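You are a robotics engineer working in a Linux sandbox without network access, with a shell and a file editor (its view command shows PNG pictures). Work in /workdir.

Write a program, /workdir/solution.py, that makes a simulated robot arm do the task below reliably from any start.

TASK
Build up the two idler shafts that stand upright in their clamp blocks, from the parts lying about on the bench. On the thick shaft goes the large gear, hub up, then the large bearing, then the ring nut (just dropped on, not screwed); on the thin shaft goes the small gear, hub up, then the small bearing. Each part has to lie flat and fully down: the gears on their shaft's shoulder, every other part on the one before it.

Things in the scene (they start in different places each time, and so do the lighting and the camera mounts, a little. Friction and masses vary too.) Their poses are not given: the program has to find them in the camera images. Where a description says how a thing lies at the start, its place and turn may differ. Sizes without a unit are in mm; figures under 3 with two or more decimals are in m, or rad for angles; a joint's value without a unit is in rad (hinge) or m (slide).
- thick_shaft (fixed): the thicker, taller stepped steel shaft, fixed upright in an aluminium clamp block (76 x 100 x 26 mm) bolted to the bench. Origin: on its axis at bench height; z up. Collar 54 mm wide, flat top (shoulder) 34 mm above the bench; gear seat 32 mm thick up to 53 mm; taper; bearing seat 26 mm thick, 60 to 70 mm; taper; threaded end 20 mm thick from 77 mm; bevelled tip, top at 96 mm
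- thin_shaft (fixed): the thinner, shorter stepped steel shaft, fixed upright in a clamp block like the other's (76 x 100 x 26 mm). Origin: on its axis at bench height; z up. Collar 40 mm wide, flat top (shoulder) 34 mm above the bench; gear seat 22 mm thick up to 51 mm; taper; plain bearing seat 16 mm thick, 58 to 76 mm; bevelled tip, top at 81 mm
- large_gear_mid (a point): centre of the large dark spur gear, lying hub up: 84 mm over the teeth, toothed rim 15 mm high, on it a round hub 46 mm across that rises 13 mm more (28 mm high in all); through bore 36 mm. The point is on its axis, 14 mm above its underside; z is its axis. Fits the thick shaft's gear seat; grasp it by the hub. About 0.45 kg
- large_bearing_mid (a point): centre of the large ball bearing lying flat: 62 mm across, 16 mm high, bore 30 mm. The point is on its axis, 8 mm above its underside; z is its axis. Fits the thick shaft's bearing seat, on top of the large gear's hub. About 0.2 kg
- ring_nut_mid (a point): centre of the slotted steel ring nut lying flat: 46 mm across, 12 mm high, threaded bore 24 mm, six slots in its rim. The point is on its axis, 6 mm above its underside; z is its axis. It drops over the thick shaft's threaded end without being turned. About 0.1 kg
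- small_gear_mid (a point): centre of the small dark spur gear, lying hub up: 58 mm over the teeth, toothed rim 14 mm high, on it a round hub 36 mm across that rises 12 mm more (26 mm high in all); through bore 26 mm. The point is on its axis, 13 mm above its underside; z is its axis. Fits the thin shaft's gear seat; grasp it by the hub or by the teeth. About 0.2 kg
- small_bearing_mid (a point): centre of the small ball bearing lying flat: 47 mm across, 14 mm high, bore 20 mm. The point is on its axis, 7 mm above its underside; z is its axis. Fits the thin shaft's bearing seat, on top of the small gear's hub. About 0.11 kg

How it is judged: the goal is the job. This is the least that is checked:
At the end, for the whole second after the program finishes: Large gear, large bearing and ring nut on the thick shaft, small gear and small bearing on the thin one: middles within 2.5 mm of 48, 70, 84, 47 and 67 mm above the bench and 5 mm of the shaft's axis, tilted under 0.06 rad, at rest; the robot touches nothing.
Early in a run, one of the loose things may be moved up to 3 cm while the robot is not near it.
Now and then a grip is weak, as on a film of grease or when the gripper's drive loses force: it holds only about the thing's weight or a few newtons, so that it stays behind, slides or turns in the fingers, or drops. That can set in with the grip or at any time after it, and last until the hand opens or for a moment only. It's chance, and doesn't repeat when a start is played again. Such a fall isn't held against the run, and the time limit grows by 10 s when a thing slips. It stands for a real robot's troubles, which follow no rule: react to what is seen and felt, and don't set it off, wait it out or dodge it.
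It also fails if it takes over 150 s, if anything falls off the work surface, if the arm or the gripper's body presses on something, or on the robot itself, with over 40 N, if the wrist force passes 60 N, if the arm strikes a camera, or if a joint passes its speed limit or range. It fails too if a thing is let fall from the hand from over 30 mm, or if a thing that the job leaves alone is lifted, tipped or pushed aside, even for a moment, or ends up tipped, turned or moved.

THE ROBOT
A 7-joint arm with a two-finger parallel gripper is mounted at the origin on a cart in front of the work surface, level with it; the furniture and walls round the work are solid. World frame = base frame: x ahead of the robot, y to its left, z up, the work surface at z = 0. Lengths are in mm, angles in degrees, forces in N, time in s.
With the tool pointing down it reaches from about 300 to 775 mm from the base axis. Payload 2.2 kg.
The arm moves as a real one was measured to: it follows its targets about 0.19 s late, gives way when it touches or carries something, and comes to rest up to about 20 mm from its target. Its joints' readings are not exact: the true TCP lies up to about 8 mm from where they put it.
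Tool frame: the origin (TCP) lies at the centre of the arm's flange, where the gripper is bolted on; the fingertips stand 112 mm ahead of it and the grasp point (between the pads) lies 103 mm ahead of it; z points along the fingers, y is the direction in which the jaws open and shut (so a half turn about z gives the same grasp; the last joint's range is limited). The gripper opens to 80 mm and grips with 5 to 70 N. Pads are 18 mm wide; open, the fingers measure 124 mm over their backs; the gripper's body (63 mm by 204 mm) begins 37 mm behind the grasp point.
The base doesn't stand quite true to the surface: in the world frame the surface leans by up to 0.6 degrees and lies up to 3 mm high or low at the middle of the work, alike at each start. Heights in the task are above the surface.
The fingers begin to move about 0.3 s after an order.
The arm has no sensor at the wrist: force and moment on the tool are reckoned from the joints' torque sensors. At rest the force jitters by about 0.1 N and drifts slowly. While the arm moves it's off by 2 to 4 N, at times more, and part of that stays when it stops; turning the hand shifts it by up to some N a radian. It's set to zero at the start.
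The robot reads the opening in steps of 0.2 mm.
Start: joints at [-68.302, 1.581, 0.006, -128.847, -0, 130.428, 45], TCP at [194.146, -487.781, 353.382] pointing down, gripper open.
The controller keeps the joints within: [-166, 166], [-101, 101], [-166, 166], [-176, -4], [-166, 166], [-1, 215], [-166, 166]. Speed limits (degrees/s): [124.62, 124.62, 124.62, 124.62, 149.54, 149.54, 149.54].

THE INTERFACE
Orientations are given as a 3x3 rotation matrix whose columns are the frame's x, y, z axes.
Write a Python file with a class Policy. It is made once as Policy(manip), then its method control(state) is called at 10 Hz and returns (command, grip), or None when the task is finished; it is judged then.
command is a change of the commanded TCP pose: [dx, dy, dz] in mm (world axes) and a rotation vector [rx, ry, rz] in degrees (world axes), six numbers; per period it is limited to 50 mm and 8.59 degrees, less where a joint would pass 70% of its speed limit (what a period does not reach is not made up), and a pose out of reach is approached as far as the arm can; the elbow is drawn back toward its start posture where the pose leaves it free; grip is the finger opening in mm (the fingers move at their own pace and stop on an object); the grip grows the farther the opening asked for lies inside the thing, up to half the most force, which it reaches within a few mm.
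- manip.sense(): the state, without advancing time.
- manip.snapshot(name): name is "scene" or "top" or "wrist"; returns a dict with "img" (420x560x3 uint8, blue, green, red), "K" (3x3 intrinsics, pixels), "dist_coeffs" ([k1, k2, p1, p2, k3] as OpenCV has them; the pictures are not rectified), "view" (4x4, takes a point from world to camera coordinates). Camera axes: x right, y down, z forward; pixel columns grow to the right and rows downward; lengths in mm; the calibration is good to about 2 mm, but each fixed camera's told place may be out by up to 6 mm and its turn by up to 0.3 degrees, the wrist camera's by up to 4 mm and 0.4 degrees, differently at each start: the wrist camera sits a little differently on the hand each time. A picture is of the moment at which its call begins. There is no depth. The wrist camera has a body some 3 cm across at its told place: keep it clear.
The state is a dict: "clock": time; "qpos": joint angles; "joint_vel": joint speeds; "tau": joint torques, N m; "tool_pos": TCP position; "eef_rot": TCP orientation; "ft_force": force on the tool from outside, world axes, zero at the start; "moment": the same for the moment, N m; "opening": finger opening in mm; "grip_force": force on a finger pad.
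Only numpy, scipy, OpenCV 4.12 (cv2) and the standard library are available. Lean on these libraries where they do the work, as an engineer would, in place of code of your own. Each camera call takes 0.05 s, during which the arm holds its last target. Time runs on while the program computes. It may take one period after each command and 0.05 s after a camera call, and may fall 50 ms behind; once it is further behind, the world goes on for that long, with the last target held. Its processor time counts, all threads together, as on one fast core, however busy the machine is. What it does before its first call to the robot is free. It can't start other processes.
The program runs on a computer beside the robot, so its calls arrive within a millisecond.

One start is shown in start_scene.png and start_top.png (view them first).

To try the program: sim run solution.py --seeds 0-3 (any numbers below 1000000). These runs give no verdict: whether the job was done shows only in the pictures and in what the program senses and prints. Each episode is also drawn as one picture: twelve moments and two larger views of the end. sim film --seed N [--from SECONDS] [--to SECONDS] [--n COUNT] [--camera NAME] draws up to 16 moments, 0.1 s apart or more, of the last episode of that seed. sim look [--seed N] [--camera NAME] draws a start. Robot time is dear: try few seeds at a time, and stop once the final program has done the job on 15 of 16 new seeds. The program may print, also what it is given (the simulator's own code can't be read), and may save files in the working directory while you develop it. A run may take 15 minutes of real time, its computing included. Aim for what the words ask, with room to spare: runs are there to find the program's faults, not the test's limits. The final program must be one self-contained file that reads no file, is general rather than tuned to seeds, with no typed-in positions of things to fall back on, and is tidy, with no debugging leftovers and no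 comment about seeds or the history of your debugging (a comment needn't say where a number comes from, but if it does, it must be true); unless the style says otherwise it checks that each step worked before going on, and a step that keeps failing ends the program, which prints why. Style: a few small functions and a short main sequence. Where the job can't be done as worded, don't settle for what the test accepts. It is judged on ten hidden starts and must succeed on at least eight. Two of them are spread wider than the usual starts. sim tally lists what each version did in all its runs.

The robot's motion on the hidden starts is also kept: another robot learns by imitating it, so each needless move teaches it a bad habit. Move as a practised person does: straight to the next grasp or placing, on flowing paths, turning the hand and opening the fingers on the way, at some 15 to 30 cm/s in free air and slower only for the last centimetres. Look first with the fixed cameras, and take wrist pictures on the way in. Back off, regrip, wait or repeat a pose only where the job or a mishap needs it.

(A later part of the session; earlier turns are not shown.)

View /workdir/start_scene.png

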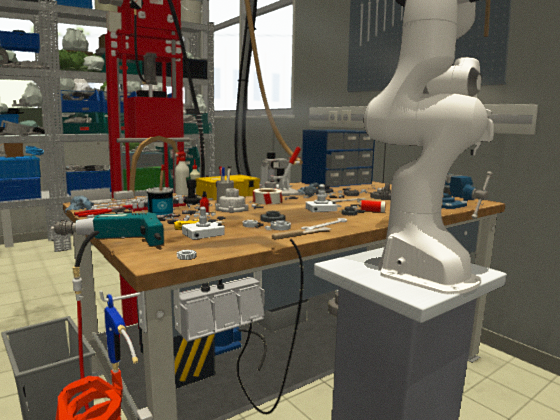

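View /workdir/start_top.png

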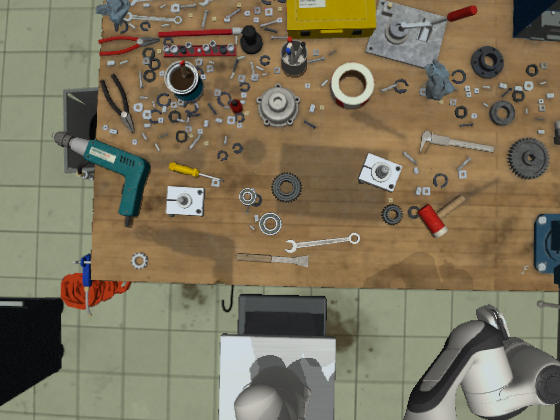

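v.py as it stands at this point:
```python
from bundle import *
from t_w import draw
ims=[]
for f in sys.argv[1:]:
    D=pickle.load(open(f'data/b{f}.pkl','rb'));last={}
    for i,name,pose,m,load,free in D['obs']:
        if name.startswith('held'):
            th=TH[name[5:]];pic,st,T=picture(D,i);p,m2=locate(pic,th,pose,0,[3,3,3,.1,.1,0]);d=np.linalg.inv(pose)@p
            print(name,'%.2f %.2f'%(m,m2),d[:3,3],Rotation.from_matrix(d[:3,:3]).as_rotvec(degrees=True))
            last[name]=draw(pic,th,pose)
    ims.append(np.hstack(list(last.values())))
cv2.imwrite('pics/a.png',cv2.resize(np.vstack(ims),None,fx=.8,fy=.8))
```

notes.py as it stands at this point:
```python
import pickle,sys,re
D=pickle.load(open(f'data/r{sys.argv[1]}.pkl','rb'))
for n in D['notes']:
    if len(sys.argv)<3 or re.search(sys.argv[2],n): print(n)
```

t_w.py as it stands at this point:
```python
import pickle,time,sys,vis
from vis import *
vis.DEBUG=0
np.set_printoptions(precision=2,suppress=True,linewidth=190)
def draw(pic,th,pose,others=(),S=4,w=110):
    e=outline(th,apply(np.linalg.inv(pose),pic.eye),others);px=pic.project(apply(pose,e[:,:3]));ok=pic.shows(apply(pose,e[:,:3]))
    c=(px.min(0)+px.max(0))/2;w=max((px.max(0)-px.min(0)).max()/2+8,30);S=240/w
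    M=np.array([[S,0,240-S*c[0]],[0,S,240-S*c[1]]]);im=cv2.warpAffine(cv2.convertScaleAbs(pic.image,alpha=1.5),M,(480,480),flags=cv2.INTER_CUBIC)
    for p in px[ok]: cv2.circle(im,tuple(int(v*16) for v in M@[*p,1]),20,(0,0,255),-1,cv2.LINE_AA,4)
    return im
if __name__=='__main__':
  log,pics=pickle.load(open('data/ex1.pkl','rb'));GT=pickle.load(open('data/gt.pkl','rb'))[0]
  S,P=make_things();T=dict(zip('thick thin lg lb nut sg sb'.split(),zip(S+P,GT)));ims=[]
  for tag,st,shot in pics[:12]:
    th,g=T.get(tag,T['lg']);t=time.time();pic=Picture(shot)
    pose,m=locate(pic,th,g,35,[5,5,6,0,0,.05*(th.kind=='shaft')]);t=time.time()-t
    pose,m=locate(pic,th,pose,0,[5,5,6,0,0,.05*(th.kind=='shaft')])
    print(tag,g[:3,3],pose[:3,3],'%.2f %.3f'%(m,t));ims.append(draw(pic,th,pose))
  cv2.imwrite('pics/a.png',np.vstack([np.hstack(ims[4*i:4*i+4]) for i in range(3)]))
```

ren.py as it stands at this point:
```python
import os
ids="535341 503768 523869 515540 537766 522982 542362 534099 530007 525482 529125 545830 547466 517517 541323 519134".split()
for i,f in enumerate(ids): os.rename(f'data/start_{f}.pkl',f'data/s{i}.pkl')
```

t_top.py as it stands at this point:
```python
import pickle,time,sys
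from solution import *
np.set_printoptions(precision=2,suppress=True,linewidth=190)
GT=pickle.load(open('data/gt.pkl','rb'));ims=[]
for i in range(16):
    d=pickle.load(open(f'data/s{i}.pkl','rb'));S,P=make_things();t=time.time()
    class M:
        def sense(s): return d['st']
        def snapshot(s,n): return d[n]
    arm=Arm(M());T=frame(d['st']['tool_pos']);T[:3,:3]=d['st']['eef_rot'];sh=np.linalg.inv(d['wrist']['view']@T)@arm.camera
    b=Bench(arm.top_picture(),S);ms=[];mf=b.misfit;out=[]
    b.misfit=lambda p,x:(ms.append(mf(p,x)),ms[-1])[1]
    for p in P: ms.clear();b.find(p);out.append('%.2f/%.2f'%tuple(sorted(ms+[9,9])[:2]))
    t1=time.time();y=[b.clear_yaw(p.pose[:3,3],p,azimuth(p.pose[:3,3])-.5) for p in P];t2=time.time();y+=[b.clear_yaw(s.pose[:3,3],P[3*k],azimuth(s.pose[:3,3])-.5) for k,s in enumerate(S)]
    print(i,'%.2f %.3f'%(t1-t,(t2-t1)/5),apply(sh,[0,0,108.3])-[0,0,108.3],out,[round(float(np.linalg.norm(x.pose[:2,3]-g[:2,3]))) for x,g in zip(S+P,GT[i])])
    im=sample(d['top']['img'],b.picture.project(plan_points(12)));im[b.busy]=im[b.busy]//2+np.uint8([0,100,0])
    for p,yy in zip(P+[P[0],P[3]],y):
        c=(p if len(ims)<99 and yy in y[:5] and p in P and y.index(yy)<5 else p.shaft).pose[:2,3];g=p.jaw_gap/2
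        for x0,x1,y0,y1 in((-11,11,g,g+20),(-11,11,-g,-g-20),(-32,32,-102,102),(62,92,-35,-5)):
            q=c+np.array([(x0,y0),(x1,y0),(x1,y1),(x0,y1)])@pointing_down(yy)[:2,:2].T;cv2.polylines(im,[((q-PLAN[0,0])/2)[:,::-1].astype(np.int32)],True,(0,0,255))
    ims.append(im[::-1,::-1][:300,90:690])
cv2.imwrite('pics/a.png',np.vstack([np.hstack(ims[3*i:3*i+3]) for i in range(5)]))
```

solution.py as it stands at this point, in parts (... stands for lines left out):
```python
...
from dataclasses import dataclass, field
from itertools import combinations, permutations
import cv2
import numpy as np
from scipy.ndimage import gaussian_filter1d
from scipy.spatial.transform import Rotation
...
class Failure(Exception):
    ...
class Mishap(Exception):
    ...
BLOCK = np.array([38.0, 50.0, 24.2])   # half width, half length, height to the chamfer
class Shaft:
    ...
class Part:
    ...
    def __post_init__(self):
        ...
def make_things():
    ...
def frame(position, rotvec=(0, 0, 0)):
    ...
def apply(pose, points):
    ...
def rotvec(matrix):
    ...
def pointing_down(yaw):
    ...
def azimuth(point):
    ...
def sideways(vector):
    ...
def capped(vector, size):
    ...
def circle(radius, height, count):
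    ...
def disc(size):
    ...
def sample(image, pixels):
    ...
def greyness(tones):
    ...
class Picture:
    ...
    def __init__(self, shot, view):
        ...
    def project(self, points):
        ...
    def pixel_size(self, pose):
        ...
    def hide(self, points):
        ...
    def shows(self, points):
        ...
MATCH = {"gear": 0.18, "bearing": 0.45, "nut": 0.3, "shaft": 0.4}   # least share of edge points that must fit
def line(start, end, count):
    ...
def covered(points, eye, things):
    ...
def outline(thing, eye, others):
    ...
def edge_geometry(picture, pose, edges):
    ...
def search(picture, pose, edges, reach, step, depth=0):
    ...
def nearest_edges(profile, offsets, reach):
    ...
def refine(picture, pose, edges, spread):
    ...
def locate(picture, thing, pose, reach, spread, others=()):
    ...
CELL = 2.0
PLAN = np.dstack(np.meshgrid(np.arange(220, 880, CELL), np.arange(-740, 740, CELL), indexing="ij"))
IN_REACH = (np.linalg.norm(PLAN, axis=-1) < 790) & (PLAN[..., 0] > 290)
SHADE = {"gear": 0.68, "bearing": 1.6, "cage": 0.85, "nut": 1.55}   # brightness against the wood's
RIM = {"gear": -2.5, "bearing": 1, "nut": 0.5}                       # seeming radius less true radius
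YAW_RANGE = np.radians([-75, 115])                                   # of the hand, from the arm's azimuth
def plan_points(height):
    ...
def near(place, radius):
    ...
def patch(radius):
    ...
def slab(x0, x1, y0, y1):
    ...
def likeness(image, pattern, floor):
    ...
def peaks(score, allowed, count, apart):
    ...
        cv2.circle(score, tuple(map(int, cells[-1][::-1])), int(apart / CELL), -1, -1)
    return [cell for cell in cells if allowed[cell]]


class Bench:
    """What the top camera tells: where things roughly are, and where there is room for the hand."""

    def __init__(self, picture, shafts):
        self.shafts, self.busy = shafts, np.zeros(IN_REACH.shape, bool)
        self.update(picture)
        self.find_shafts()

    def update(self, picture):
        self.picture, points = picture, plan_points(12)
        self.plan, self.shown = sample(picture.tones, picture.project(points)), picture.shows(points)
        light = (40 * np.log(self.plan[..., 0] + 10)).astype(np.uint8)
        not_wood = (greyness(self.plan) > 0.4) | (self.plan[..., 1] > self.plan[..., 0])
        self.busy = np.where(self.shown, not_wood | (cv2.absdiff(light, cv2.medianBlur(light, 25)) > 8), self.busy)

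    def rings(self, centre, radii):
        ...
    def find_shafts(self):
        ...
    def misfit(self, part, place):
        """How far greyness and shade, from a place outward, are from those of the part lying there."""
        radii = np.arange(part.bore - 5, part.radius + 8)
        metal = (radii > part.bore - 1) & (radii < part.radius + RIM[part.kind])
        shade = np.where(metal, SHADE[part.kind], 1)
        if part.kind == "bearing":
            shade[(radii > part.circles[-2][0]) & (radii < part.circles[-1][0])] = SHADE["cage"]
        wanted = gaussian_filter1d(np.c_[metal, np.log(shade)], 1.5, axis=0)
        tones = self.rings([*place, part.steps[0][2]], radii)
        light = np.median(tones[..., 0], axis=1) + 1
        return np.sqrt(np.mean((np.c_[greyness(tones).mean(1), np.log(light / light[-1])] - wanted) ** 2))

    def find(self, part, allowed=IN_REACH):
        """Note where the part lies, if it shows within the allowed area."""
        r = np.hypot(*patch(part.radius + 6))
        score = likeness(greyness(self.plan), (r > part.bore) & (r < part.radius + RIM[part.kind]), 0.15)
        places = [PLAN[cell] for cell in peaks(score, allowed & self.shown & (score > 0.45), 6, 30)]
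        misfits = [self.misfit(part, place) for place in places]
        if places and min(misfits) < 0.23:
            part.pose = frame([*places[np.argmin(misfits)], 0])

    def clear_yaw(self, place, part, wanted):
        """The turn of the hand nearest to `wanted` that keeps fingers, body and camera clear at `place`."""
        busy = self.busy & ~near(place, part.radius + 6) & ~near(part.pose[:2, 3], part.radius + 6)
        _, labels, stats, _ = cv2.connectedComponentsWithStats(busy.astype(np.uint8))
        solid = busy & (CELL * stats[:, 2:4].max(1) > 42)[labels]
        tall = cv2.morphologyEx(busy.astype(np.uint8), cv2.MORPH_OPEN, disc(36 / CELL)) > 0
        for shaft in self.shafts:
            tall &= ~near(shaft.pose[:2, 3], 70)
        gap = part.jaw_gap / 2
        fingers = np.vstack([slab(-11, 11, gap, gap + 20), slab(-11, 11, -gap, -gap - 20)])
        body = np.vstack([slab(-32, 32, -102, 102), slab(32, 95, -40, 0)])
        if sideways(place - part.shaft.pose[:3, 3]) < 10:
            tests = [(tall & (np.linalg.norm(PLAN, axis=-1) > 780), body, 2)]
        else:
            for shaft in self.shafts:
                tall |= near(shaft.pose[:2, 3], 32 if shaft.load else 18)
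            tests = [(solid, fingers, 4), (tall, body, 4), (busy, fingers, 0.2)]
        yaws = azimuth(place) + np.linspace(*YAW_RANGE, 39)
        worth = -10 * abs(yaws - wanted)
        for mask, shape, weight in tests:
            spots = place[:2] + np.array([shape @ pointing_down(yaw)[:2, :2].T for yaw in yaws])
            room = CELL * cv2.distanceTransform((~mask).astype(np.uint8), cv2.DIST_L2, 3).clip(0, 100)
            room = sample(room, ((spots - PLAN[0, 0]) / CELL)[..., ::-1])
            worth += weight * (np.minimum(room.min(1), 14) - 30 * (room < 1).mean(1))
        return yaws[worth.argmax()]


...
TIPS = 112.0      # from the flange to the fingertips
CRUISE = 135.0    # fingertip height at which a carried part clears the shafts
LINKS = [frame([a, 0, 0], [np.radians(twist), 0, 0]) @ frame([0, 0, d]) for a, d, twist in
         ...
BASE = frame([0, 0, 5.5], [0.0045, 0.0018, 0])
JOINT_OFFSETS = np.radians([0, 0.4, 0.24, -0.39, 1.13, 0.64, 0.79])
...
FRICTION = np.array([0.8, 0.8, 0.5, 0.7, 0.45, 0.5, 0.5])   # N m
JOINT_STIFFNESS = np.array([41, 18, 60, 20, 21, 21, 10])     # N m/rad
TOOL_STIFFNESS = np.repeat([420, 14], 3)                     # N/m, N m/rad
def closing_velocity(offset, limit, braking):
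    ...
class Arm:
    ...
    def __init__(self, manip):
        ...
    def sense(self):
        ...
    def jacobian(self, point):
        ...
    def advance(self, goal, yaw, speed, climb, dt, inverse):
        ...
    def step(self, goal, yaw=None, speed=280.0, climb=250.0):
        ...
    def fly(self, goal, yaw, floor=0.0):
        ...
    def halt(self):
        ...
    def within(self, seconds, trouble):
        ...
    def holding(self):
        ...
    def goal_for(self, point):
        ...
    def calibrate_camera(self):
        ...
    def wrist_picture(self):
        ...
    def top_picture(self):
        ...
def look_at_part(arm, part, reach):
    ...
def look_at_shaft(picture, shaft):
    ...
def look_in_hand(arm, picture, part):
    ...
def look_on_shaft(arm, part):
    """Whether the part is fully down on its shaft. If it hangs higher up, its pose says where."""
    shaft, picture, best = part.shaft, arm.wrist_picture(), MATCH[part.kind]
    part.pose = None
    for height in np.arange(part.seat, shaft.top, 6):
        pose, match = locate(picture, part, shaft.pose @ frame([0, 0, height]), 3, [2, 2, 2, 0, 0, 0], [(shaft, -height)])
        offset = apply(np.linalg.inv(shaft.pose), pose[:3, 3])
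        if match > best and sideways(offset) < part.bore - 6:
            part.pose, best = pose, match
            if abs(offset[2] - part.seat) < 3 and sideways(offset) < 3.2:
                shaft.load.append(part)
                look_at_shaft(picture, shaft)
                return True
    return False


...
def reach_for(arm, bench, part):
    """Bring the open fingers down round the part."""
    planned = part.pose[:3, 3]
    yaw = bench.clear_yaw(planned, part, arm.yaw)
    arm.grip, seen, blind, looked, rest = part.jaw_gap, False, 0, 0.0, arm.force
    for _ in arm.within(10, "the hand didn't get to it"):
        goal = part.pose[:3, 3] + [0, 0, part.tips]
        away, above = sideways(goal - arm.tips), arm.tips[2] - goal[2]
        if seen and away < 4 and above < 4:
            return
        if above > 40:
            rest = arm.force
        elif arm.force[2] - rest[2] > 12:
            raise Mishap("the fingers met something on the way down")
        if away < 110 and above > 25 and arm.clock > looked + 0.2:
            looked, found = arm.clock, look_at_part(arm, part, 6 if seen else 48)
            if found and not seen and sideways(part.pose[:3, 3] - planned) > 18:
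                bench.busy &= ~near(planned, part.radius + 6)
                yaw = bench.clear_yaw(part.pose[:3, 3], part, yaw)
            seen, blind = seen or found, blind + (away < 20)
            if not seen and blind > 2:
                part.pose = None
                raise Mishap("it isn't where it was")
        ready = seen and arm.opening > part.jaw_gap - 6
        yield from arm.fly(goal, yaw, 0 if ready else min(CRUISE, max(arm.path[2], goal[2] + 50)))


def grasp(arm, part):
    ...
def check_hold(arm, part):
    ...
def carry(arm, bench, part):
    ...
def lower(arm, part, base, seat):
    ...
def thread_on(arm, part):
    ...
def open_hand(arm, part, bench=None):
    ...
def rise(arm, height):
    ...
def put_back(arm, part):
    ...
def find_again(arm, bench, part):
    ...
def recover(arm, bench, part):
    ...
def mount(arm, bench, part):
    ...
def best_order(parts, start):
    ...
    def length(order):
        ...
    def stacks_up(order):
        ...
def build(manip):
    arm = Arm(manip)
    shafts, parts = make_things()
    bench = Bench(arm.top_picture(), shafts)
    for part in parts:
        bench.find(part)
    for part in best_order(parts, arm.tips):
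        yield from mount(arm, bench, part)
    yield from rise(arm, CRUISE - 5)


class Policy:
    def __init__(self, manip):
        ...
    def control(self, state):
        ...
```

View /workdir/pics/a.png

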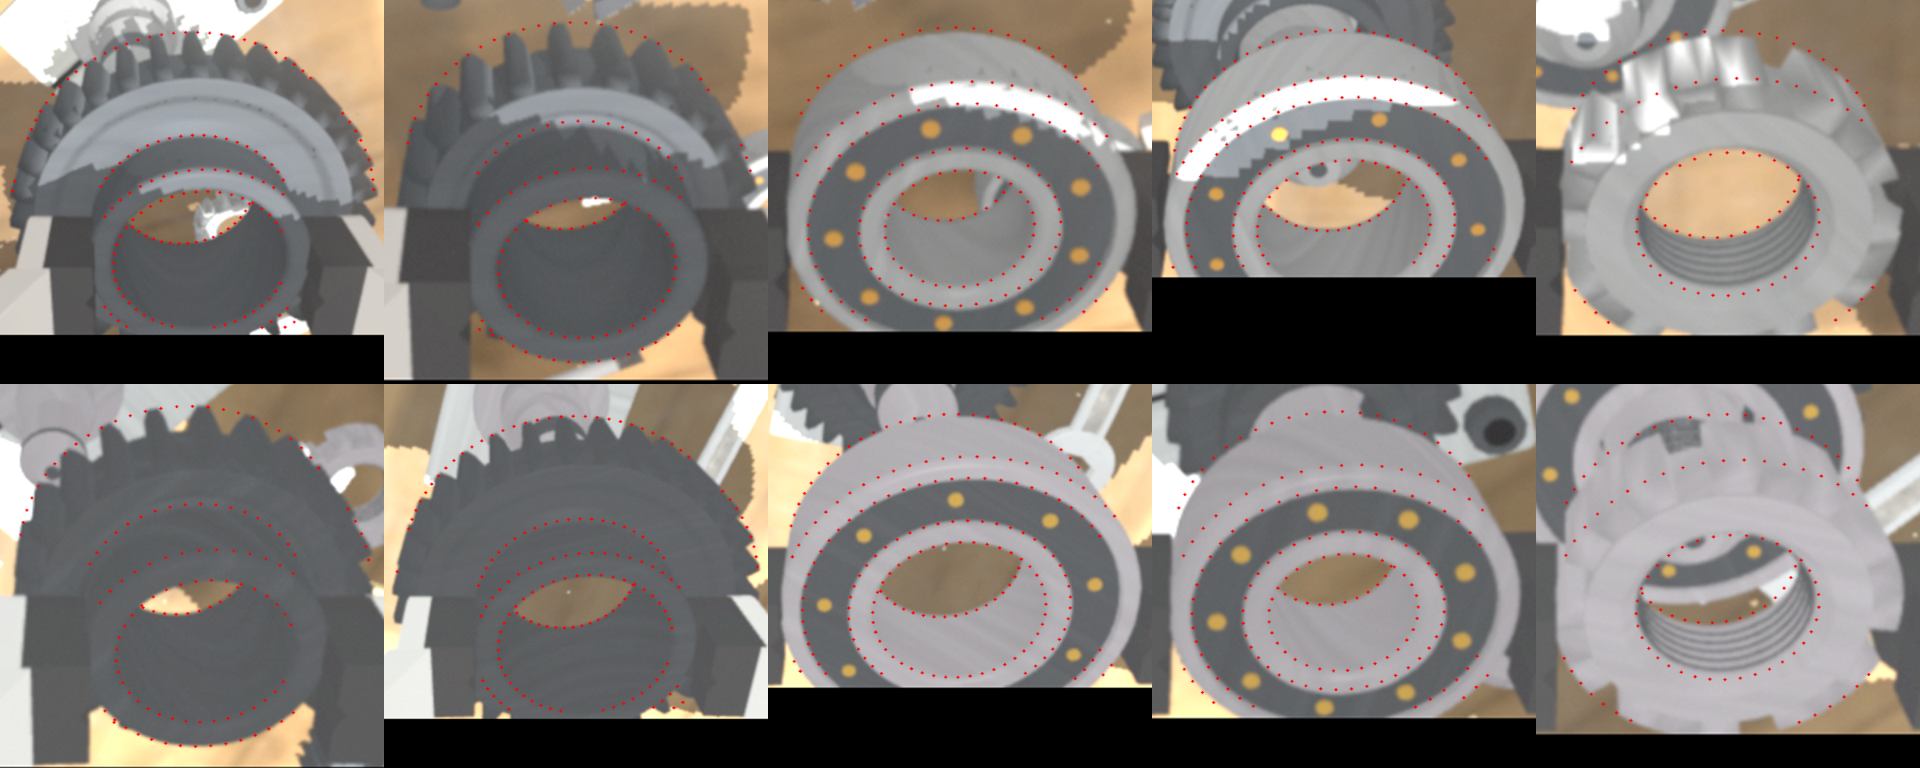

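```bash
cd /workdir; cat > v.py <<'E'
import pickle,time,sys
from solution import *
from scipy.optimize import minimize
np.set_printoptions(precision=2,suppress=True,linewidth=220)
GT=pickle.load(open('data/gt.pkl','rb'));rows={}
for i in range(16):
    d=pickle.load(open(f'data/s{i}.pkl','rb'));S,P=make_things();b=Bench(Picture(d['top'],d['top']['view']),S)
    for k,part in enumerate(P):
        r=np.hypot(*patch(part.radius+6));score=likeness(greyness(b.plan),(r>part.bore)&(r<part.radius+RIM[part.kind]),.15)
        for c in peaks(score,IN_REACH,7,30):
            radii=np.arange(part.bore-5,part.radius+8);pr=[]
            for o in [(a,c_) for a in(-2,0,2) for c_ in(-2,0,2)]:
                t=b.rings([*(PLAN[c]+o),part.steps[0][2]],radii);l=np.median(t[...,0],axis=1)+1;pr.append(np.c_[greyness(t).mean(1),np.log(l/l[-1])])
            rows.setdefault(k,[]).append((np.hypot(*(PLAN[c]-GT[i][k+2][:2,3]))<10,np.array(pr),score[c]))
for k,part in enumerate(P):
    T=np.array([r[0] for r in rows[k]]);X=np.array([r[1] for r in rows[k]]);sc=np.array([r[2] for r in rows[k]]);radii=np.arange(part.bore-5,part.radius+8)
    def want(sig=1.5,rim=RIM[part.kind]):
        metal=(radii>part.bore-1)&(radii<part.radius+rim);shade=np.where(metal,SHADE[part.kind],1)
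        if part.kind=='bearing': shade[(radii>part.circles[-2][0])&(radii<part.circles[-1][0])]=SHADE['cage']
        return gaussian_filter1d(np.c_[metal,np.log(shade)],sig,axis=0)
    print(part.name,T.sum(),'ncc',sc[T].min())
    for nm,W,sel,w in(('now',want(),[4],1),('9',want(),slice(None),1),('9 nobore',want(),slice(None),(radii>part.bore)[:,None]),('9 bore.3',want(),slice(None),np.where(radii>part.bore,1,.3)[:,None]),('1 bore.3',want(),[4],np.where(radii>part.bore,1,.3)[:,None])):
        e=np.sqrt((((X[:,sel]-W)**2)*w).mean((2,3))).min(1);print('  ',nm,np.sort(e[T])[-3:],np.sort(e[~T])[:3])
E
python3 v.py
```

```text
large gear 16 ncc 0.81817114
   now [0.17 0.18 0.21] [0.3  0.3  0.31]
   9 [0.15 0.15 0.2 ] [0.3 0.3 0.3]
   9 nobore [0.12 0.12 0.14] [0.17 0.17 0.19]
   9 bore.3 [0.13 0.14 0.14] [0.22 0.22 0.23]
   1 bore.3 [0.15 0.16 0.16] [0.22 0.22 0.24]
large bearing 16 ncc 0.811782
   now [0.13 0.16 0.19] [0.27 0.31 0.31]
   9 [0.12 0.14 0.16] [0.26 0.28 0.28]
   9 nobore [0.09 0.09 0.13] [0.18 0.18 0.18]
   9 bore.3 [0.1  0.11 0.14] [0.23 0.24 0.24]
   1 bore.3 [0.11 0.12 0.16] [0.24 0.25 0.26]
ring nut 16 ncc 0.8044448
   now [0.16 0.17 0.24] [0.23 0.24 0.25]
   9 [0.14 0.14 0.22] [0.21 0.22 0.23]
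   9 nobore [0.11 0.12 0.12] [0.14 0.14 0.14]
   9 bore.3 [0.13 0.13 0.15] [0.16 0.17 0.17]
   1 bore.3 [0.15 0.15 0.16] [0.19 0.19 0.19]
small gear 16 ncc 0.8008014
   now [0.2  0.2  0.23] [0.29 0.29 0.29]
   9 [0.17 0.17 0.18] [0.24 0.26 0.27]
   9 nobore [0.12 0.12 0.13] [0.16 0.19 0.19]
   9 bore.3 [0.13 0.14 0.14] [0.19 0.21 0.22]
   1 bore.3 [0.16 0.16 0.21] [0.23 0.25 0.25]
small bearing 16 ncc 0.79752296
   now [0.14 0.14 0.17] [0.24 0.24 0.25]
   9 [0.12 0.13 0.15] [0.22 0.22 0.23]
   9 nobore [0.09 0.09 0.1 ] [0.2  0.2  0.21]
   9 bore.3 [0.1  0.1  0.11] [0.21 0.22 0.22]
   1 bore.3 [0.11 0.11 0.12] [0.22 0.23 0.24]
```

```bash
cd /workdir; python3 - <<'E'
s=open('v.py').read()
s=s.replace("print('  ',nm,np.sort(e[T])[-3:],np.sort(e[~T])[:3])","print('  ',nm,sc[~T][np.argsort(e[~T])[:3]],*[(np.sort((e+a*(1-sc))[T])[-2:],np.sort((e+a*(1-sc))[~T])[:2]) for a in(.3,.6)])").replace("('9 nobore',want(),slice(None),(radii>part.bore)[:,None]),","")
open('v.py','w').write(s)
E
python3 v.py | sed 's/array//g'
```

```text
large gear 16 ncc 0.81817114
   now [0.43 0.42 0.49] (([0.2 , 0.27]), ([0.46, 0.47])) (([0.23, 0.32]), ([0.61, 0.62]))
   9 [0.43 0.42 0.49] (([0.18, 0.25]), ([0.46, 0.46])) (([0.2 , 0.31]), ([0.59, 0.6 ]))
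   9 bore.3 [0.43 0.42 0.49] (([0.17, 0.19]), ([0.38, 0.38])) (([0.19, 0.25]), ([0.54, 0.54]))
   1 bore.3 [0.43 0.42 0.49] (([0.18, 0.2 ]), ([0.39, 0.39])) (([0.21, 0.25]), ([0.54, 0.55]))
large bearing 16 ncc 0.811782
   now [0.46 0.44 0.41] (([0.19, 0.22]), ([0.43, 0.45])) (([0.22, 0.25]), ([0.59, 0.6 ]))
   9 [0.46 0.52 0.52] (([0.18, 0.19]), ([0.42, 0.42])) (([0.22, 0.22]), ([0.57, 0.57]))
   9 bore.3 [0.5  0.51 0.5 ] (([0.15, 0.17]), ([0.38, 0.39])) (([0.2, 0.2]), ([0.53, 0.53]))
   1 bore.3 [0.51 0.5  0.49] (([0.16, 0.19]), ([0.39, 0.4 ])) (([0.2 , 0.22]), ([0.54, 0.55]))
ring nut 16 ncc 0.8044448
   now [0.84 0.85 0.8 ] (([0.21, 0.3 ]), ([0.28, 0.29])) (([0.26, 0.36]), ([0.33, 0.33]))
   9 [0.85 0.84 0.8 ] (([0.2 , 0.28]), ([0.26, 0.27])) (([0.26, 0.34]), ([0.3 , 0.32]))
   9 bore.3 [0.85 0.79 0.83] (([0.17, 0.2 ]), ([0.21, 0.23])) (([0.21, 0.26]), ([0.25, 0.28]))
   1 bore.3 [0.85 0.84 0.83] (([0.19, 0.21]), ([0.23, 0.24])) (([0.23, 0.27]), ([0.28, 0.29]))
small gear 16 ncc 0.8008014
   now [0.71 0.46 0.49] (([0.26, 0.26]), ([0.38, 0.38])) (([0.29, 0.32]), ([0.46, 0.46]))
   9 [0.71 0.71 0.75] (([0.21, 0.24]), ([0.33, 0.34])) (([0.27, 0.3 ]), ([0.41, 0.42]))
   9 bore.3 [0.71 0.71 0.75] (([0.19, 0.2 ]), ([0.27, 0.29])) (([0.24, 0.26]), ([0.36, 0.37]))
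   1 bore.3 [0.71 0.75 0.71] (([0.22, 0.24]), ([0.32, 0.32])) (([0.27, 0.28]), ([0.4, 0.4]))
small bearing 16 ncc 0.79752296
   now [0.88 0.49 0.86] (([0.18, 0.21]), ([0.28, 0.29])) (([0.24, 0.25]), ([0.31, 0.32]))
   9 [0.72 0.87 0.88] (([0.17, 0.18]), ([0.26, 0.26])) (([0.22, 0.23]), ([0.3, 0.3]))
   9 bore.3 [0.72 0.49 0.87] (([0.15, 0.15]), ([0.26, 0.26])) (([0.2 , 0.21]), ([0.29, 0.3 ]))
   1 bore.3 [0.49 0.46 0.88] (([0.16, 0.16]), ([0.27, 0.28])) (([0.2 , 0.21]), ([0.31, 0.31]))
```

```bash
cd /workdir; python3 - <<'E'
s=open('solution.py').read()
s=s.replace('''        return np.sqrt(np.mean((np.c_[greyness(tones).mean(1), np.log(light / light[-1])] - wanted) ** 2))''','''        squares = (np.c_[greyness(tones).mean(1), np.log(light / light[-1])] - wanted) ** 2
        squares[radii <= part.bore] *= 0.3   # anything may show through the bore
        return np.sqrt(squares.mean())''')
a=s.index("    def find(self, part");b=s.index("    def clear_yaw")
s=s[:a]+'''    def find(self, part):
        """The pose of the ring on the bench that looks most like the part, or None."""
        r = np.hypot(*patch(part.radius + 6))
        score = likeness(greyness(self.plan), (r > part.bore) & (r < part.radius + RIM[part.kind]), 0.15)
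        same_size = [other for other in self.parts if abs(other.radius - part.radius) < 1]
        best, pose = 0.3, None
        for cell in peaks(score, IN_REACH & self.shown & (score > 0.55), 6, 30):
            misfits = {other: self.misfit(other, PLAN[cell]) for other in same_size}
            cost = misfits[part] + 0.3 * (1 - score[cell])
            if cost < best and misfits[part] == min(misfits.values()):
                best, pose = cost, frame([*PLAN[cell], 0])
        return pose

'''+s[b:]
s=s.replace("def __init__(self, picture, shafts):\n        self.shafts, self.busy = shafts,","def __init__(self, picture, shafts, parts):\n        self.shafts, self.parts, self.busy = shafts, parts,")
s=s.replace("        self.find_shafts()\n","        self.find_shafts()\n        for part in parts:\n            part.pose = self.find(part)\n")
s=s.replace("shafts)\n    for part in parts:\n        bench.find(part)\n","shafts, parts)\n")
s=s.replace("            part.pose = None\n            bench.find(part)\n","            part.pose = bench.find(part)\n")
open('solution.py','w').write(s)
s=open('t_top.py').read()
s=s.replace("Bench(arm.top_picture(),S)","Bench(arm.top_picture(),S,P)").replace("    for p in P: ms.clear();b.find(p);out.append('%.2f/%.2f'%tuple(sorted(ms+[9,9])[:2]))\n","")
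s=s.replace("for p,yy in zip(P+[P[0],P[3]],y):","for k,(p,yy) in enumerate(zip(P+[P[0],P[3]],y)):").replace("(p if len(ims)<99 and yy in y[:5] and p in P and y.index(yy)<5 else p.shaft)","(p if k<5 else p.shaft)")
s=s.replace("from solution import *","from solution import *\nimport solution\n_r=solution.refine\ndef rr(*a):\n    r=_r(*a)\n    if len(a[2])==60: print('cal %.2f'%r[1],end=' ')\n    return r\nsolution.refine=rr")
open('t_top.py','w').write(s)
E
python3 t_top.py
```

View /workdir/pics/a.png

```text
cal 0.87 0 0.53 0.036 [-1.41  1.13 -0.88] [] [1, 0, 4, 0, 0, 2, 3]
cal 0.95 1 0.47 0.035 [-0.82 -2.95 -0.28] [] [1, 1, 4, 2, 0, 2, 3]
cal 0.82 2 0.46 0.036 [-2.51  0.04  0.8 ] [] [1, 0, 6, 2, 0, 3, 0]
cal 0.92 3 0.45 0.034 [ 0.94 -0.1  -1.18] [] [1, 0, 4, 0, 0, 0, 2]
cal 0.88 4 0.44 0.035 [ 1.2  -0.22  3.36] [] [1, 0, 4, 2, 0, 0, 0]
cal 0.85 5 0.49 0.039 [2.98 0.55 2.26] [] [0, 0, 3, 3, 0, 2, 3]
cal 0.88 6 0.49 0.038 [ 0.73  0.9  -2.33] [] [0, 0, 0, 2, 0, 3, 2]
cal 0.93 7 0.46 0.037 [ 0.79 -1.47 -0.61] [] [0, 0, 2, 2, 0, 3, 0]
cal 0.77 8 0.47 0.027 [-0.42 -1.95 -0.44] [] [1, 0, 2, 0, 0, 2, 2]
cal 0.93 9 0.36 0.025 [ 0.46  1.21 -0.73] [] [0, 0, 4, 2, 0, 2, 2]
cal 0.98 10 0.44 0.027 [-1.92 -2.7   2.16] [] [0, 0, 4, 0, 0, 4, 1]
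cal 0.82 11 0.38 0.027 [-2.63  0.52  1.39] [] [0, 0, 4, 2, 0, 3, 2]
cal 0.97 12 0.35 0.028 [ 1.94 -0.54 -1.78] [] [1, 0, 2, 0, 0, 4, 0]
cal 0.78 13 0.36 0.026 [ 0.41  1.49 -1.46] [] [0, 1, 3, 2, 0, 3, 0]
cal 0.95 14 0.36 0.024 [-1.2   0.65 -0.17] [] [0, 0, 3, 2, 0, 3, 0]
cal 0.97 15 0.36 0.025 [ 1.53 -3.88 -1.92] [] [1, 0, 3, 0, 0, 3, 0]
```

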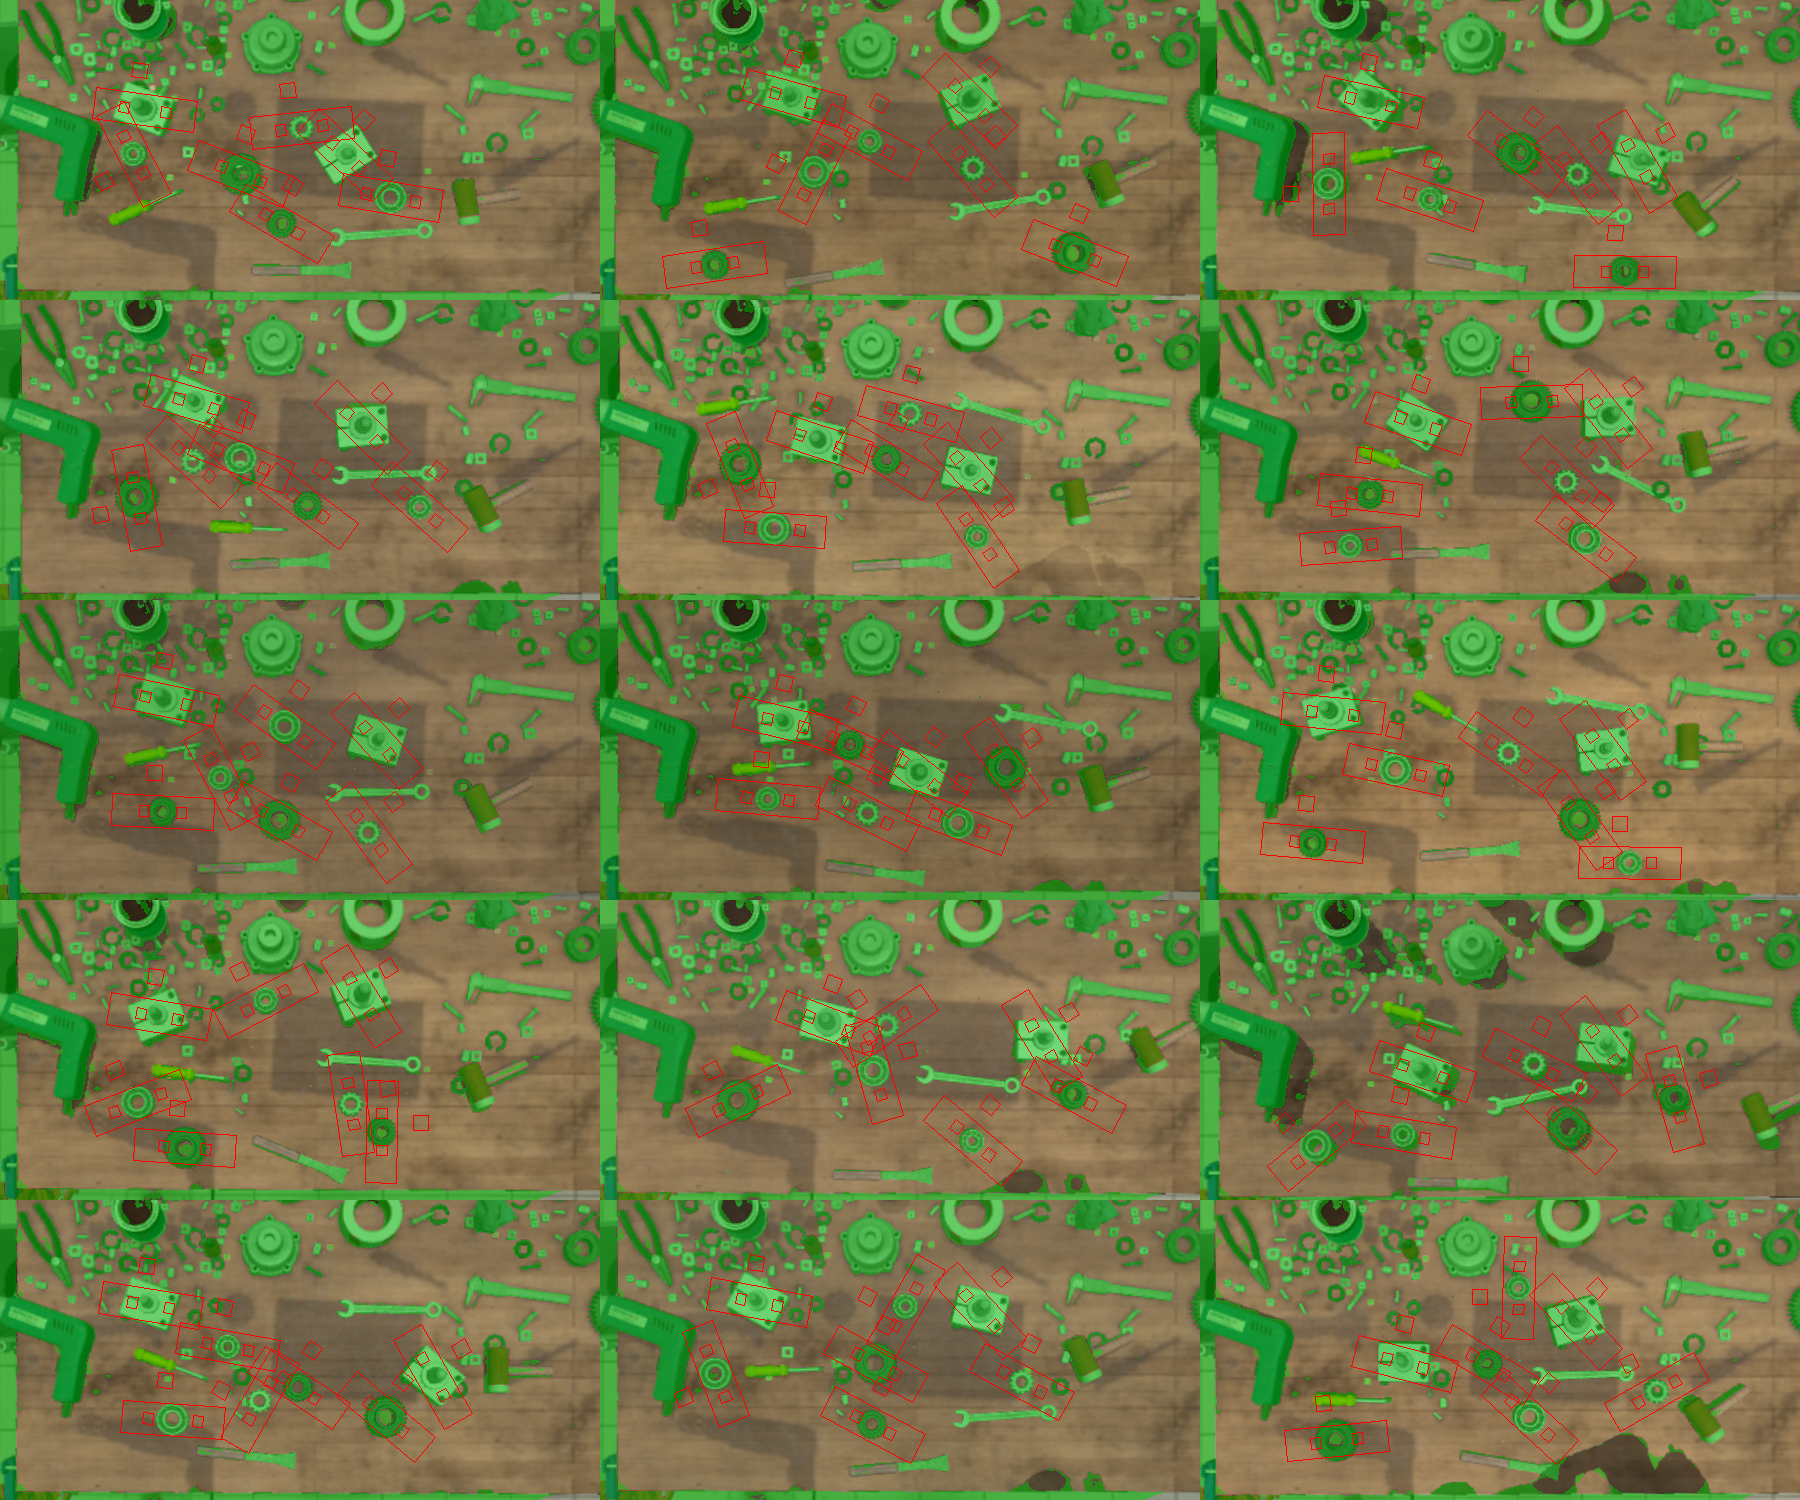

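```bash
cd /workdir; python3 - <<'E'
s=open('solution.py').read()
s=s.replace('''        self.busy = np.where(self.shown, not_wood | (cv2.absdiff(light, cv2.medianBlur(light, 25)) > 8), self.busy)''','''        stands_out = cv2.absdiff(light, cv2.medianBlur(light, 31)) > 6
        self.busy = np.where(self.shown, not_wood | stands_out, self.busy)''')
open('solution.py','w').write(s)
E
cat > go.sh <<'E'
cat solution.py devtail.py > dev.py; sim run dev.py --seeds $1 | grep -v -e 'printed:' | sed 's/(forces smoothed.*limit)//'
E
sh go.sh 4-7; for i in 537766 522982; do python3 notes.py $i; done
```

```text
seed 4: ran (38.17 s, 0.37 s of it while the program computed)
  peaks : {'wrist_N': 11.02, 'joint_speed': 0.56}
    31.3 s, ring nut: it slipped from the fingers
    id 537766 t 36.8
seed 5: ran (36.35 s, 0.3 s of it while the program computed)
  peaks : {'wrist_N': 10.59, 'joint_speed': 0.58}
    id 522982 t 35.0
seed 6: ran (36.66 s, 0.31 s of it while the program computed)
  peaks : {'wrist_N': 11.35, 'joint_speed': 0.47}
    id 542362 t 35.4
seed 7: ran (35.26 s, 0.31 s of it while the program computed)
  peaks : {'wrist_N': 8.06, 'joint_speed': 0.55}
    id 534099 t 34.0
seed 4 drawn, picture: /workdir/pics/film_27_4.png
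seed 5 drawn, picture: /workdir/pics/film_27_5.png
seed 6 drawn, picture: /workdir/pics/film_27_6.png
seed 7 drawn, picture: /workdir/pics/film_27_7.png
4 run
0.30 find_shafts thick shaft [596.7 120.3   0. ]  0.63
0.30 find_shafts thin shaft [ 536.8 -178.1    0. ]  0.60
0.36 > reach_for
3.31 look_at_part large gear [550. 280.   0.]  0.00
3.56 look_at_part large gear [553.  276.4  -0. ]  0.67
3.81 look_at_part large gear [553.4 276.4  -0.1]  0.77
4.06 look_at_part large gear [553.9 276.8  -0.1]  0.74
5.36 > grasp
5.96 grasped 44.95 [ -2.3  -0.  129.2] tipz 17.1 yaw 112
5.96 > carry
6.81 look_in_hand large gear [ -2.5  -0.4 129.7] tilt 0.6 0.72
7.06 look_in_hand large gear [ -2.7  -0.3 130. ] tilt 0.8 0.75
7.06 look_at_shaft thick shaft [596.7 120.3   0. ]  0.00
7.31 look_in_hand large gear [ -2.6  -0.3 129.9] tilt 0.6 0.74
7.31 look_at_shaft thick shaft [596.7 120.3   0. ]  0.00
7.86 look_in_hand large gear [ -2.7  -0.3 130. ] tilt 0.7 0.78
7.86 look_at_shaft thick shaft [601.9 116.1   0. ]  0.00
8.11 look_in_hand large gear [ -2.5  -0.3 130. ] tilt 0.5 0.74
8.11 look_at_shaft thick shaft [601.8 116.2  -0. ]  0.77
8.36 look_in_hand large gear [ -2.8  -0.2 129.9] tilt 1.0 0.72
8.36 look_at_shaft thick shaft [601.4 117.   -0.5]  0.75
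8.61 look_in_hand large gear [ -2.5  -0.3 129.9] tilt 0.6 0.73
8.61 look_at_shaft thick shaft [601.8 116.2  -0.6]  0.80
8.71 > lower
10.01 lowered 0.08 [ 0.5 -0.4]
10.91 look_on_shaft large gear [-0.  -0.7  0.4]  0.63
10.91 look_at_shaft thick shaft [601.8 116.9  -0.6]  0.63
10.91 > reach_for
11.62 look_at_part large bearing [424.3 206.    0.2]  0.97
11.87 look_at_part large bearing [423.9 206.2   0.2]  0.97
12.12 look_at_part large bearing [424.  206.6   0.2]  0.99
12.37 look_at_part large bearing [424.  206.9   0. ]  0.99
12.67 > grasp
13.27 grasped 60.84 [  0.7  -0.  116.7] tipz 4.7 yaw 91
13.27 > carry
14.12 look_in_hand large bearing [  0.6  -0.2 117. ] tilt 0.5 0.93
14.47 look_in_hand large bearing [  0.6  -0.2 117.1] tilt 0.6 0.94
14.47 look_at_shaft thick shaft [601.3 116.2  -0.7]  0.75
14.72 look_in_hand large bearing [  0.6  -0.2 117.1] tilt 0.5 0.89
14.72 look_at_shaft thick shaft [601.1 115.9  -0.8]  0.87
14.97 look_in_hand large bearing [  0.6  -0.3 117.1] tilt 0.5 0.90
14.97 look_at_shaft thick shaft [600.9 115.9  -0.9]  0.68
15.07 > lower
15.97 lowered 0.21 [0.5 0.3]
16.87 look_on_shaft large bearing [-0.1  0.1  0.3]  0.93
16.87 look_at_shaft thick shaft [601.3 116.1  -1.3]  0.67
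16.87 > reach_for
17.22 look_at_part small gear [565.  -19.2   0. ]  0.85
17.47 look_at_part small gear [564.5 -18.7  -0. ]  0.79
17.72 look_at_part small gear [564.3 -18.7  -0.1]  0.78
17.97 look_at_part small gear [564.4 -18.3  -0.2]  0.72
18.27 > grasp
18.87 grasped 34.73 [ -0.3   0.  128.7] tipz 16.5 yaw 89
18.87 > carry
19.72 look_in_hand small gear [  0.1  -0.2 129.3] tilt 0.3 0.68
19.97 look_in_hand small gear [ -0.2  -0.1 129.6] tilt 0.4 0.73
19.97 look_at_shaft thin shaft [ 536.8 -178.1    0. ]  0.00
20.22 look_in_hand small gear [ -0.4   0.  130. ] tilt 0.2 0.73
20.22 look_at_shaft thin shaft [ 541.6 -184.3    0. ]  0.00
20.77 look_in_hand small gear [ -0.5   0.1 130.2] tilt 0.1 0.75
20.77 look_at_shaft thin shaft [ 541.2 -184.6   -0.2]  0.86
21.12 look_in_hand small gear [ -0.7   0.2 130.4] tilt 0.1 0.78
21.12 look_at_shaft thin shaft [ 541.3 -184.6   -0.4]  0.87
21.32 > lower
22.32 lowered -1.77 [1.2 0.2]
23.22 look_on_shaft small gear [-0.2 -0.9 -0. ]  0.66
23.22 look_at_shaft thin shaft [ 541.4 -184.4   -1. ]  0.85
23.22 > reach_for
23.57 look_at_part small bearing [ 408.8 -201.9    0.2]  1.00
23.82 look_at_part small bearing [ 408.3 -201.2    0.2]  0.98
24.07 look_at_part small bearing [ 408.1 -200.7    0.1]  1.00
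24.32 look_at_part small bearing [ 408.2 -200.5   -0. ]  0.99
24.72 > grasp
25.32 grasped 46.53 [  1.6  -0.  115.7] tipz 3.7 yaw 54
25.32 > carry
26.17 look_in_hand small bearing [  2.   -0.2 116.1] tilt 0.5 0.89
26.17 look_at_shaft thin shaft [ 540.1 -182.9   -1.3]  0.80
26.42 look_in_hand small bearing [  1.9  -0.1 116.3] tilt 0.5 0.88
26.42 look_at_shaft thin shaft [ 540.3 -183.5   -1.5]  0.58
26.67 look_in_hand small bearing [  1.9  -0.2 116.3] tilt 0.5 0.87
26.67 look_at_shaft thin shaft [ 540.3 -184.1   -1.6]  0.92
27.17 > lower
27.77 lowered 0.65 [-0.5  0.3]
28.67 look_on_shaft small bearing [-0.6 -0.2  0.9]  0.96
28.67 look_at_shaft thin shaft [ 540.1 -184.2   -1.5]  0.77
28.67 > reach_for
29.12 look_at_part ring nut [652. -62.   0.]  0.00
29.37 look_at_part ring nut [655.5 -65.3   0.1]  0.71
29.62 look_at_part ring nut [655.7 -64.9   0.1]  0.76
29.87 look_at_part ring nut [656.4 -64.8   0. ]  0.66
30.37 > grasp
30.97 grasped 45.85 [ -0.2   0.  113.4] tipz 1.4 yaw 60
30.97 > carry
31.27 > recover
31.27 > reach_for
31.42 look_at_part ring nut [661.4 -66.5  -0.1]  0.71
31.67 look_at_part ring nut [661.1 -66.7  -0.1]  0.75
31.92 look_at_part ring nut [661.3 -66.8  -0.1]  0.71
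32.17 look_at_part ring nut [661.1 -66.7  -0.2]  0.70
32.47 > grasp
33.07 grasped 44.27 [  0.2  -0.  115.7] tipz 3.5 yaw 64
33.07 > carry
33.92 look_in_hand ring nut [  0.7  -0.4 116.3] tilt 0.4 0.61
34.17 look_in_hand ring nut [  0.4  -0.3 116.6] tilt 0.6 0.61
34.17 look_at_shaft thick shaft [600.4 116.7  -1.2]  0.67
34.42 look_in_hand ring nut [  0.2  -0.2 116.9] tilt 0.6 0.63
34.42 look_at_shaft thick shaft [600.3 116.4  -1.5]  0.68
34.67 look_in_hand ring nut [  0.   -0.2 117.1] tilt 0.7 0.60
34.67 look_at_shaft thick shaft [600.4 116.3  -1.6]  0.75
35.22 look_in_hand ring nut [ -0.   -0.2 117.1] tilt 0.7 0.61
35.22 look_at_shaft thick shaft [600.3 116.1  -1.6]  0.92
35.32 > lower
35.82 lowered 0.08 [ 1.6 -0.2]
36.72 look_on_shaft ring nut [ 0.5 -0.9  0.6]  0.62
36.72 look_at_shaft thick shaft [600.5 116.1  -1.7]  0.72
0.33 find_shafts thick shaft [ 642.9 -257.6    0. ]  0.51
0.33 find_shafts thin shaft [633.1 123.5   0. ]  0.67
0.40 > reach_for
3.15 look_at_part small gear [487.8 219.7   0. ]  0.74
3.40 look_at_part small gear [487.7 219.8   0.1]  0.75
3.65 look_at_part small gear [487.9 219.8   0. ]  0.75
4.35 > grasp
4.95 grasped 34.28 [  2.1  -0.  128.3] tipz 16.4 yaw -51
4.95 > carry
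5.80 look_in_hand small gear [  2.8   0.2 128.7] tilt 0.0 0.67
6.05 look_in_hand small gear [  2.6   0.3 129. ] tilt 0.1 0.63
6.05 look_at_shaft thin shaft [632.1 124.   -0.4]  0.75
6.30 look_in_hand small gear [  2.5   0.3 129.2] tilt 0.1 0.67
6.30 look_at_shaft thin shaft [632.2 124.1  -0.8]  0.74
6.60 > lower
7.70 lowered -0.20 [-0.  -0.6]
8.60 look_on_shaft small gear [-0.1 -0.7 -0. ]  0.67
8.60 look_at_shaft thin shaft [631.9 124.4  -1.1]  0.82
8.60 > reach_for
9.55 look_at_part small bearing [384.3 258.6   0.1]  0.98
9.80 look_at_part small bearing [384.1 258.3   0.2]  0.98
10.05 look_at_part small bearing [384.1 258.4   0.3]  1.00
10.30 look_at_part small bearing [384.1 258.4   0.3]  0.99
10.60 > grasp
11.20 grasped 47.22 [  0.1  -0.  115. ] tipz 3.2 yaw -31
11.20 > carry
11.95 look_in_hand small bearing [  0.2   0.1 115. ] tilt 0.2 0.96
12.50 look_in_hand small bearing [  0.2   0.1 115.2] tilt 0.2 0.90
12.75 look_in_hand small bearing [  0.2   0.1 115.2] tilt 0.2 0.91
12.75 look_at_shaft thin shaft [632.1 123.1  -1.2]  0.77
13.00 look_in_hand small bearing [  0.2   0.2 115.2] tilt 0.2 0.90
13.00 look_at_shaft thin shaft [631.9 123.5  -1.3]  0.79
13.50 > lower
14.20 lowered 0.56 [-1.1 -0.2]
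15.10 look_on_shaft small bearing [-1.7 -0.6  0.9]  0.93
15.10 look_at_shaft thin shaft [631.5 123.8  -1.3]  0.77
15.10 > reach_for
15.85 look_at_part large gear [ 675.2 -106.2    0.1]  0.70
16.10 look_at_part large gear [ 675.5 -106.3    0. ]  0.75
16.35 look_at_part large gear [ 675.8 -106.2   -0. ]  0.76
16.85 > grasp
17.45 grasped 44.72 [ -0.3   0.  129.6] tipz 17.6 yaw 1
17.45 > carry
18.30 look_in_hand large gear [ -0.3   0.1 130.2] tilt 0.4 0.67
18.55 look_in_hand large gear [ -0.7   0.2 130.8] tilt 0.6 0.71
18.55 look_at_shaft thick shaft [ 642.9 -257.6    0. ]  0.00
18.80 look_in_hand large gear [ -0.9   0.3 130.9] tilt 0.8 0.72
18.80 look_at_shaft thick shaft [ 642.9 -257.6    0. ]  0.00
19.35 look_in_hand large gear [ -0.9   0.2 131. ] tilt 0.8 0.69
19.35 look_at_shaft thick shaft [ 642.  -259.7    0. ]  0.00
19.70 look_in_hand large gear [ -0.9   0.3 131. ] tilt 0.7 0.71
19.70 look_at_shaft thick shaft [ 642.3 -260.3   -0.4]  0.80
19.95 look_in_hand large gear [ -1.    0.2 131. ] tilt 0.9 0.69
19.95 look_at_shaft thick shaft [ 642.3 -260.1   -1. ]  0.77
20.20 look_in_hand large gear [ -0.9   0.3 131. ] tilt 0.8 0.68
20.20 look_at_shaft thick shaft [ 642.1 -260.4   -1.3]  0.85
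20.40 > lower
21.60 lowered 0.63 [0.2 0.2]
22.50 look_on_shaft large gear [ 0.7 -0.1  0.6]  0.69
22.50 look_at_shaft thick shaft [ 642.2 -260.1   -1.6]  0.69
22.50 > reach_for
23.55 look_at_part large bearing [ 399.1 -213.8    0.3]  0.96
23.80 look_at_part large bearing [ 398.8 -213.6    0.4]  0.98
24.05 look_at_part large bearing [ 398.9 -213.5    0.3]  0.99
24.30 look_at_part large bearing [ 398.9 -213.4    0.2]  0.99
24.60 > grasp
25.20 grasped 62.42 [ -1.3  -0.  116.6] tipz 4.7 yaw 2
25.20 > carry
26.05 look_in_hand large bearing [ -1.6   0.  117.1] tilt 0.6 0.94
26.60 look_in_hand large bearing [ -1.7   0.1 117.3] tilt 0.7 0.89
26.60 look_at_shaft thick shaft [ 642.1 -260.3   -1.6]  0.82
26.85 look_in_hand large bearing [ -1.7   0.1 117.3] tilt 0.7 0.90
26.85 look_at_shaft thick shaft [ 642.3 -260.3   -1.9]  0.79
27.10 look_in_hand large bearing [ -1.7   0.1 117.3] tilt 0.7 0.93
27.10 look_at_shaft thick shaft [ 642.  -260.3   -2. ]  0.83
27.30 > lower
28.00 lowered 0.63 [-0.3  1.6]
28.90 look_on_shaft large bearing [0.7 1.3 1.2]  0.92
28.90 look_at_shaft thick shaft [ 641.6 -260.1   -2.2]  0.71
28.90 > reach_for
29.45 look_at_part ring nut [ 533.7 -189.7    0.1]  0.73
29.70 look_at_part ring nut [ 533.3 -189.5    0.1]  0.68
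29.95 look_at_part ring nut [ 533.1 -189.3    0.1]  0.71
30.20 look_at_part ring nut [ 533.2 -189.1    0.1]  0.66
30.45 look_at_part ring nut [ 533.4 -189.2    0.1]  0.61
30.70 look_at_part ring nut [ 533.6 -189.2    0. ]  0.67
31.10 > grasp
31.70 grasped 44.27 [ -1.   -0.  114.9] tipz 2.9 yaw -84
31.70 > carry
32.55 look_in_hand ring nut [ -0.5  -0.1 115.1] tilt 0.2 0.60
32.55 look_at_shaft thick shaft [ 642.9 -258.9   -2.2]  0.76
32.80 look_in_hand ring nut [ -0.6  -0.1 115.2] tilt 0.5 0.59
32.80 look_at_shaft thick shaft [ 643.  -258.7   -2.2]  0.77
33.05 look_in_hand ring nut [ -0.9  -0.1 115.5] tilt 0.6 0.61
33.05 look_at_shaft thick shaft [ 643.1 -258.6   -2.1]  0.79
33.55 > lower
34.05 lowered 0.66 [-0.6  0.1]
34.95 look_on_shaft ring nut [1.8 1.1 0.3]  0.45
34.95 look_at_shaft thick shaft [ 643. -258.   -2.]  0.71
```

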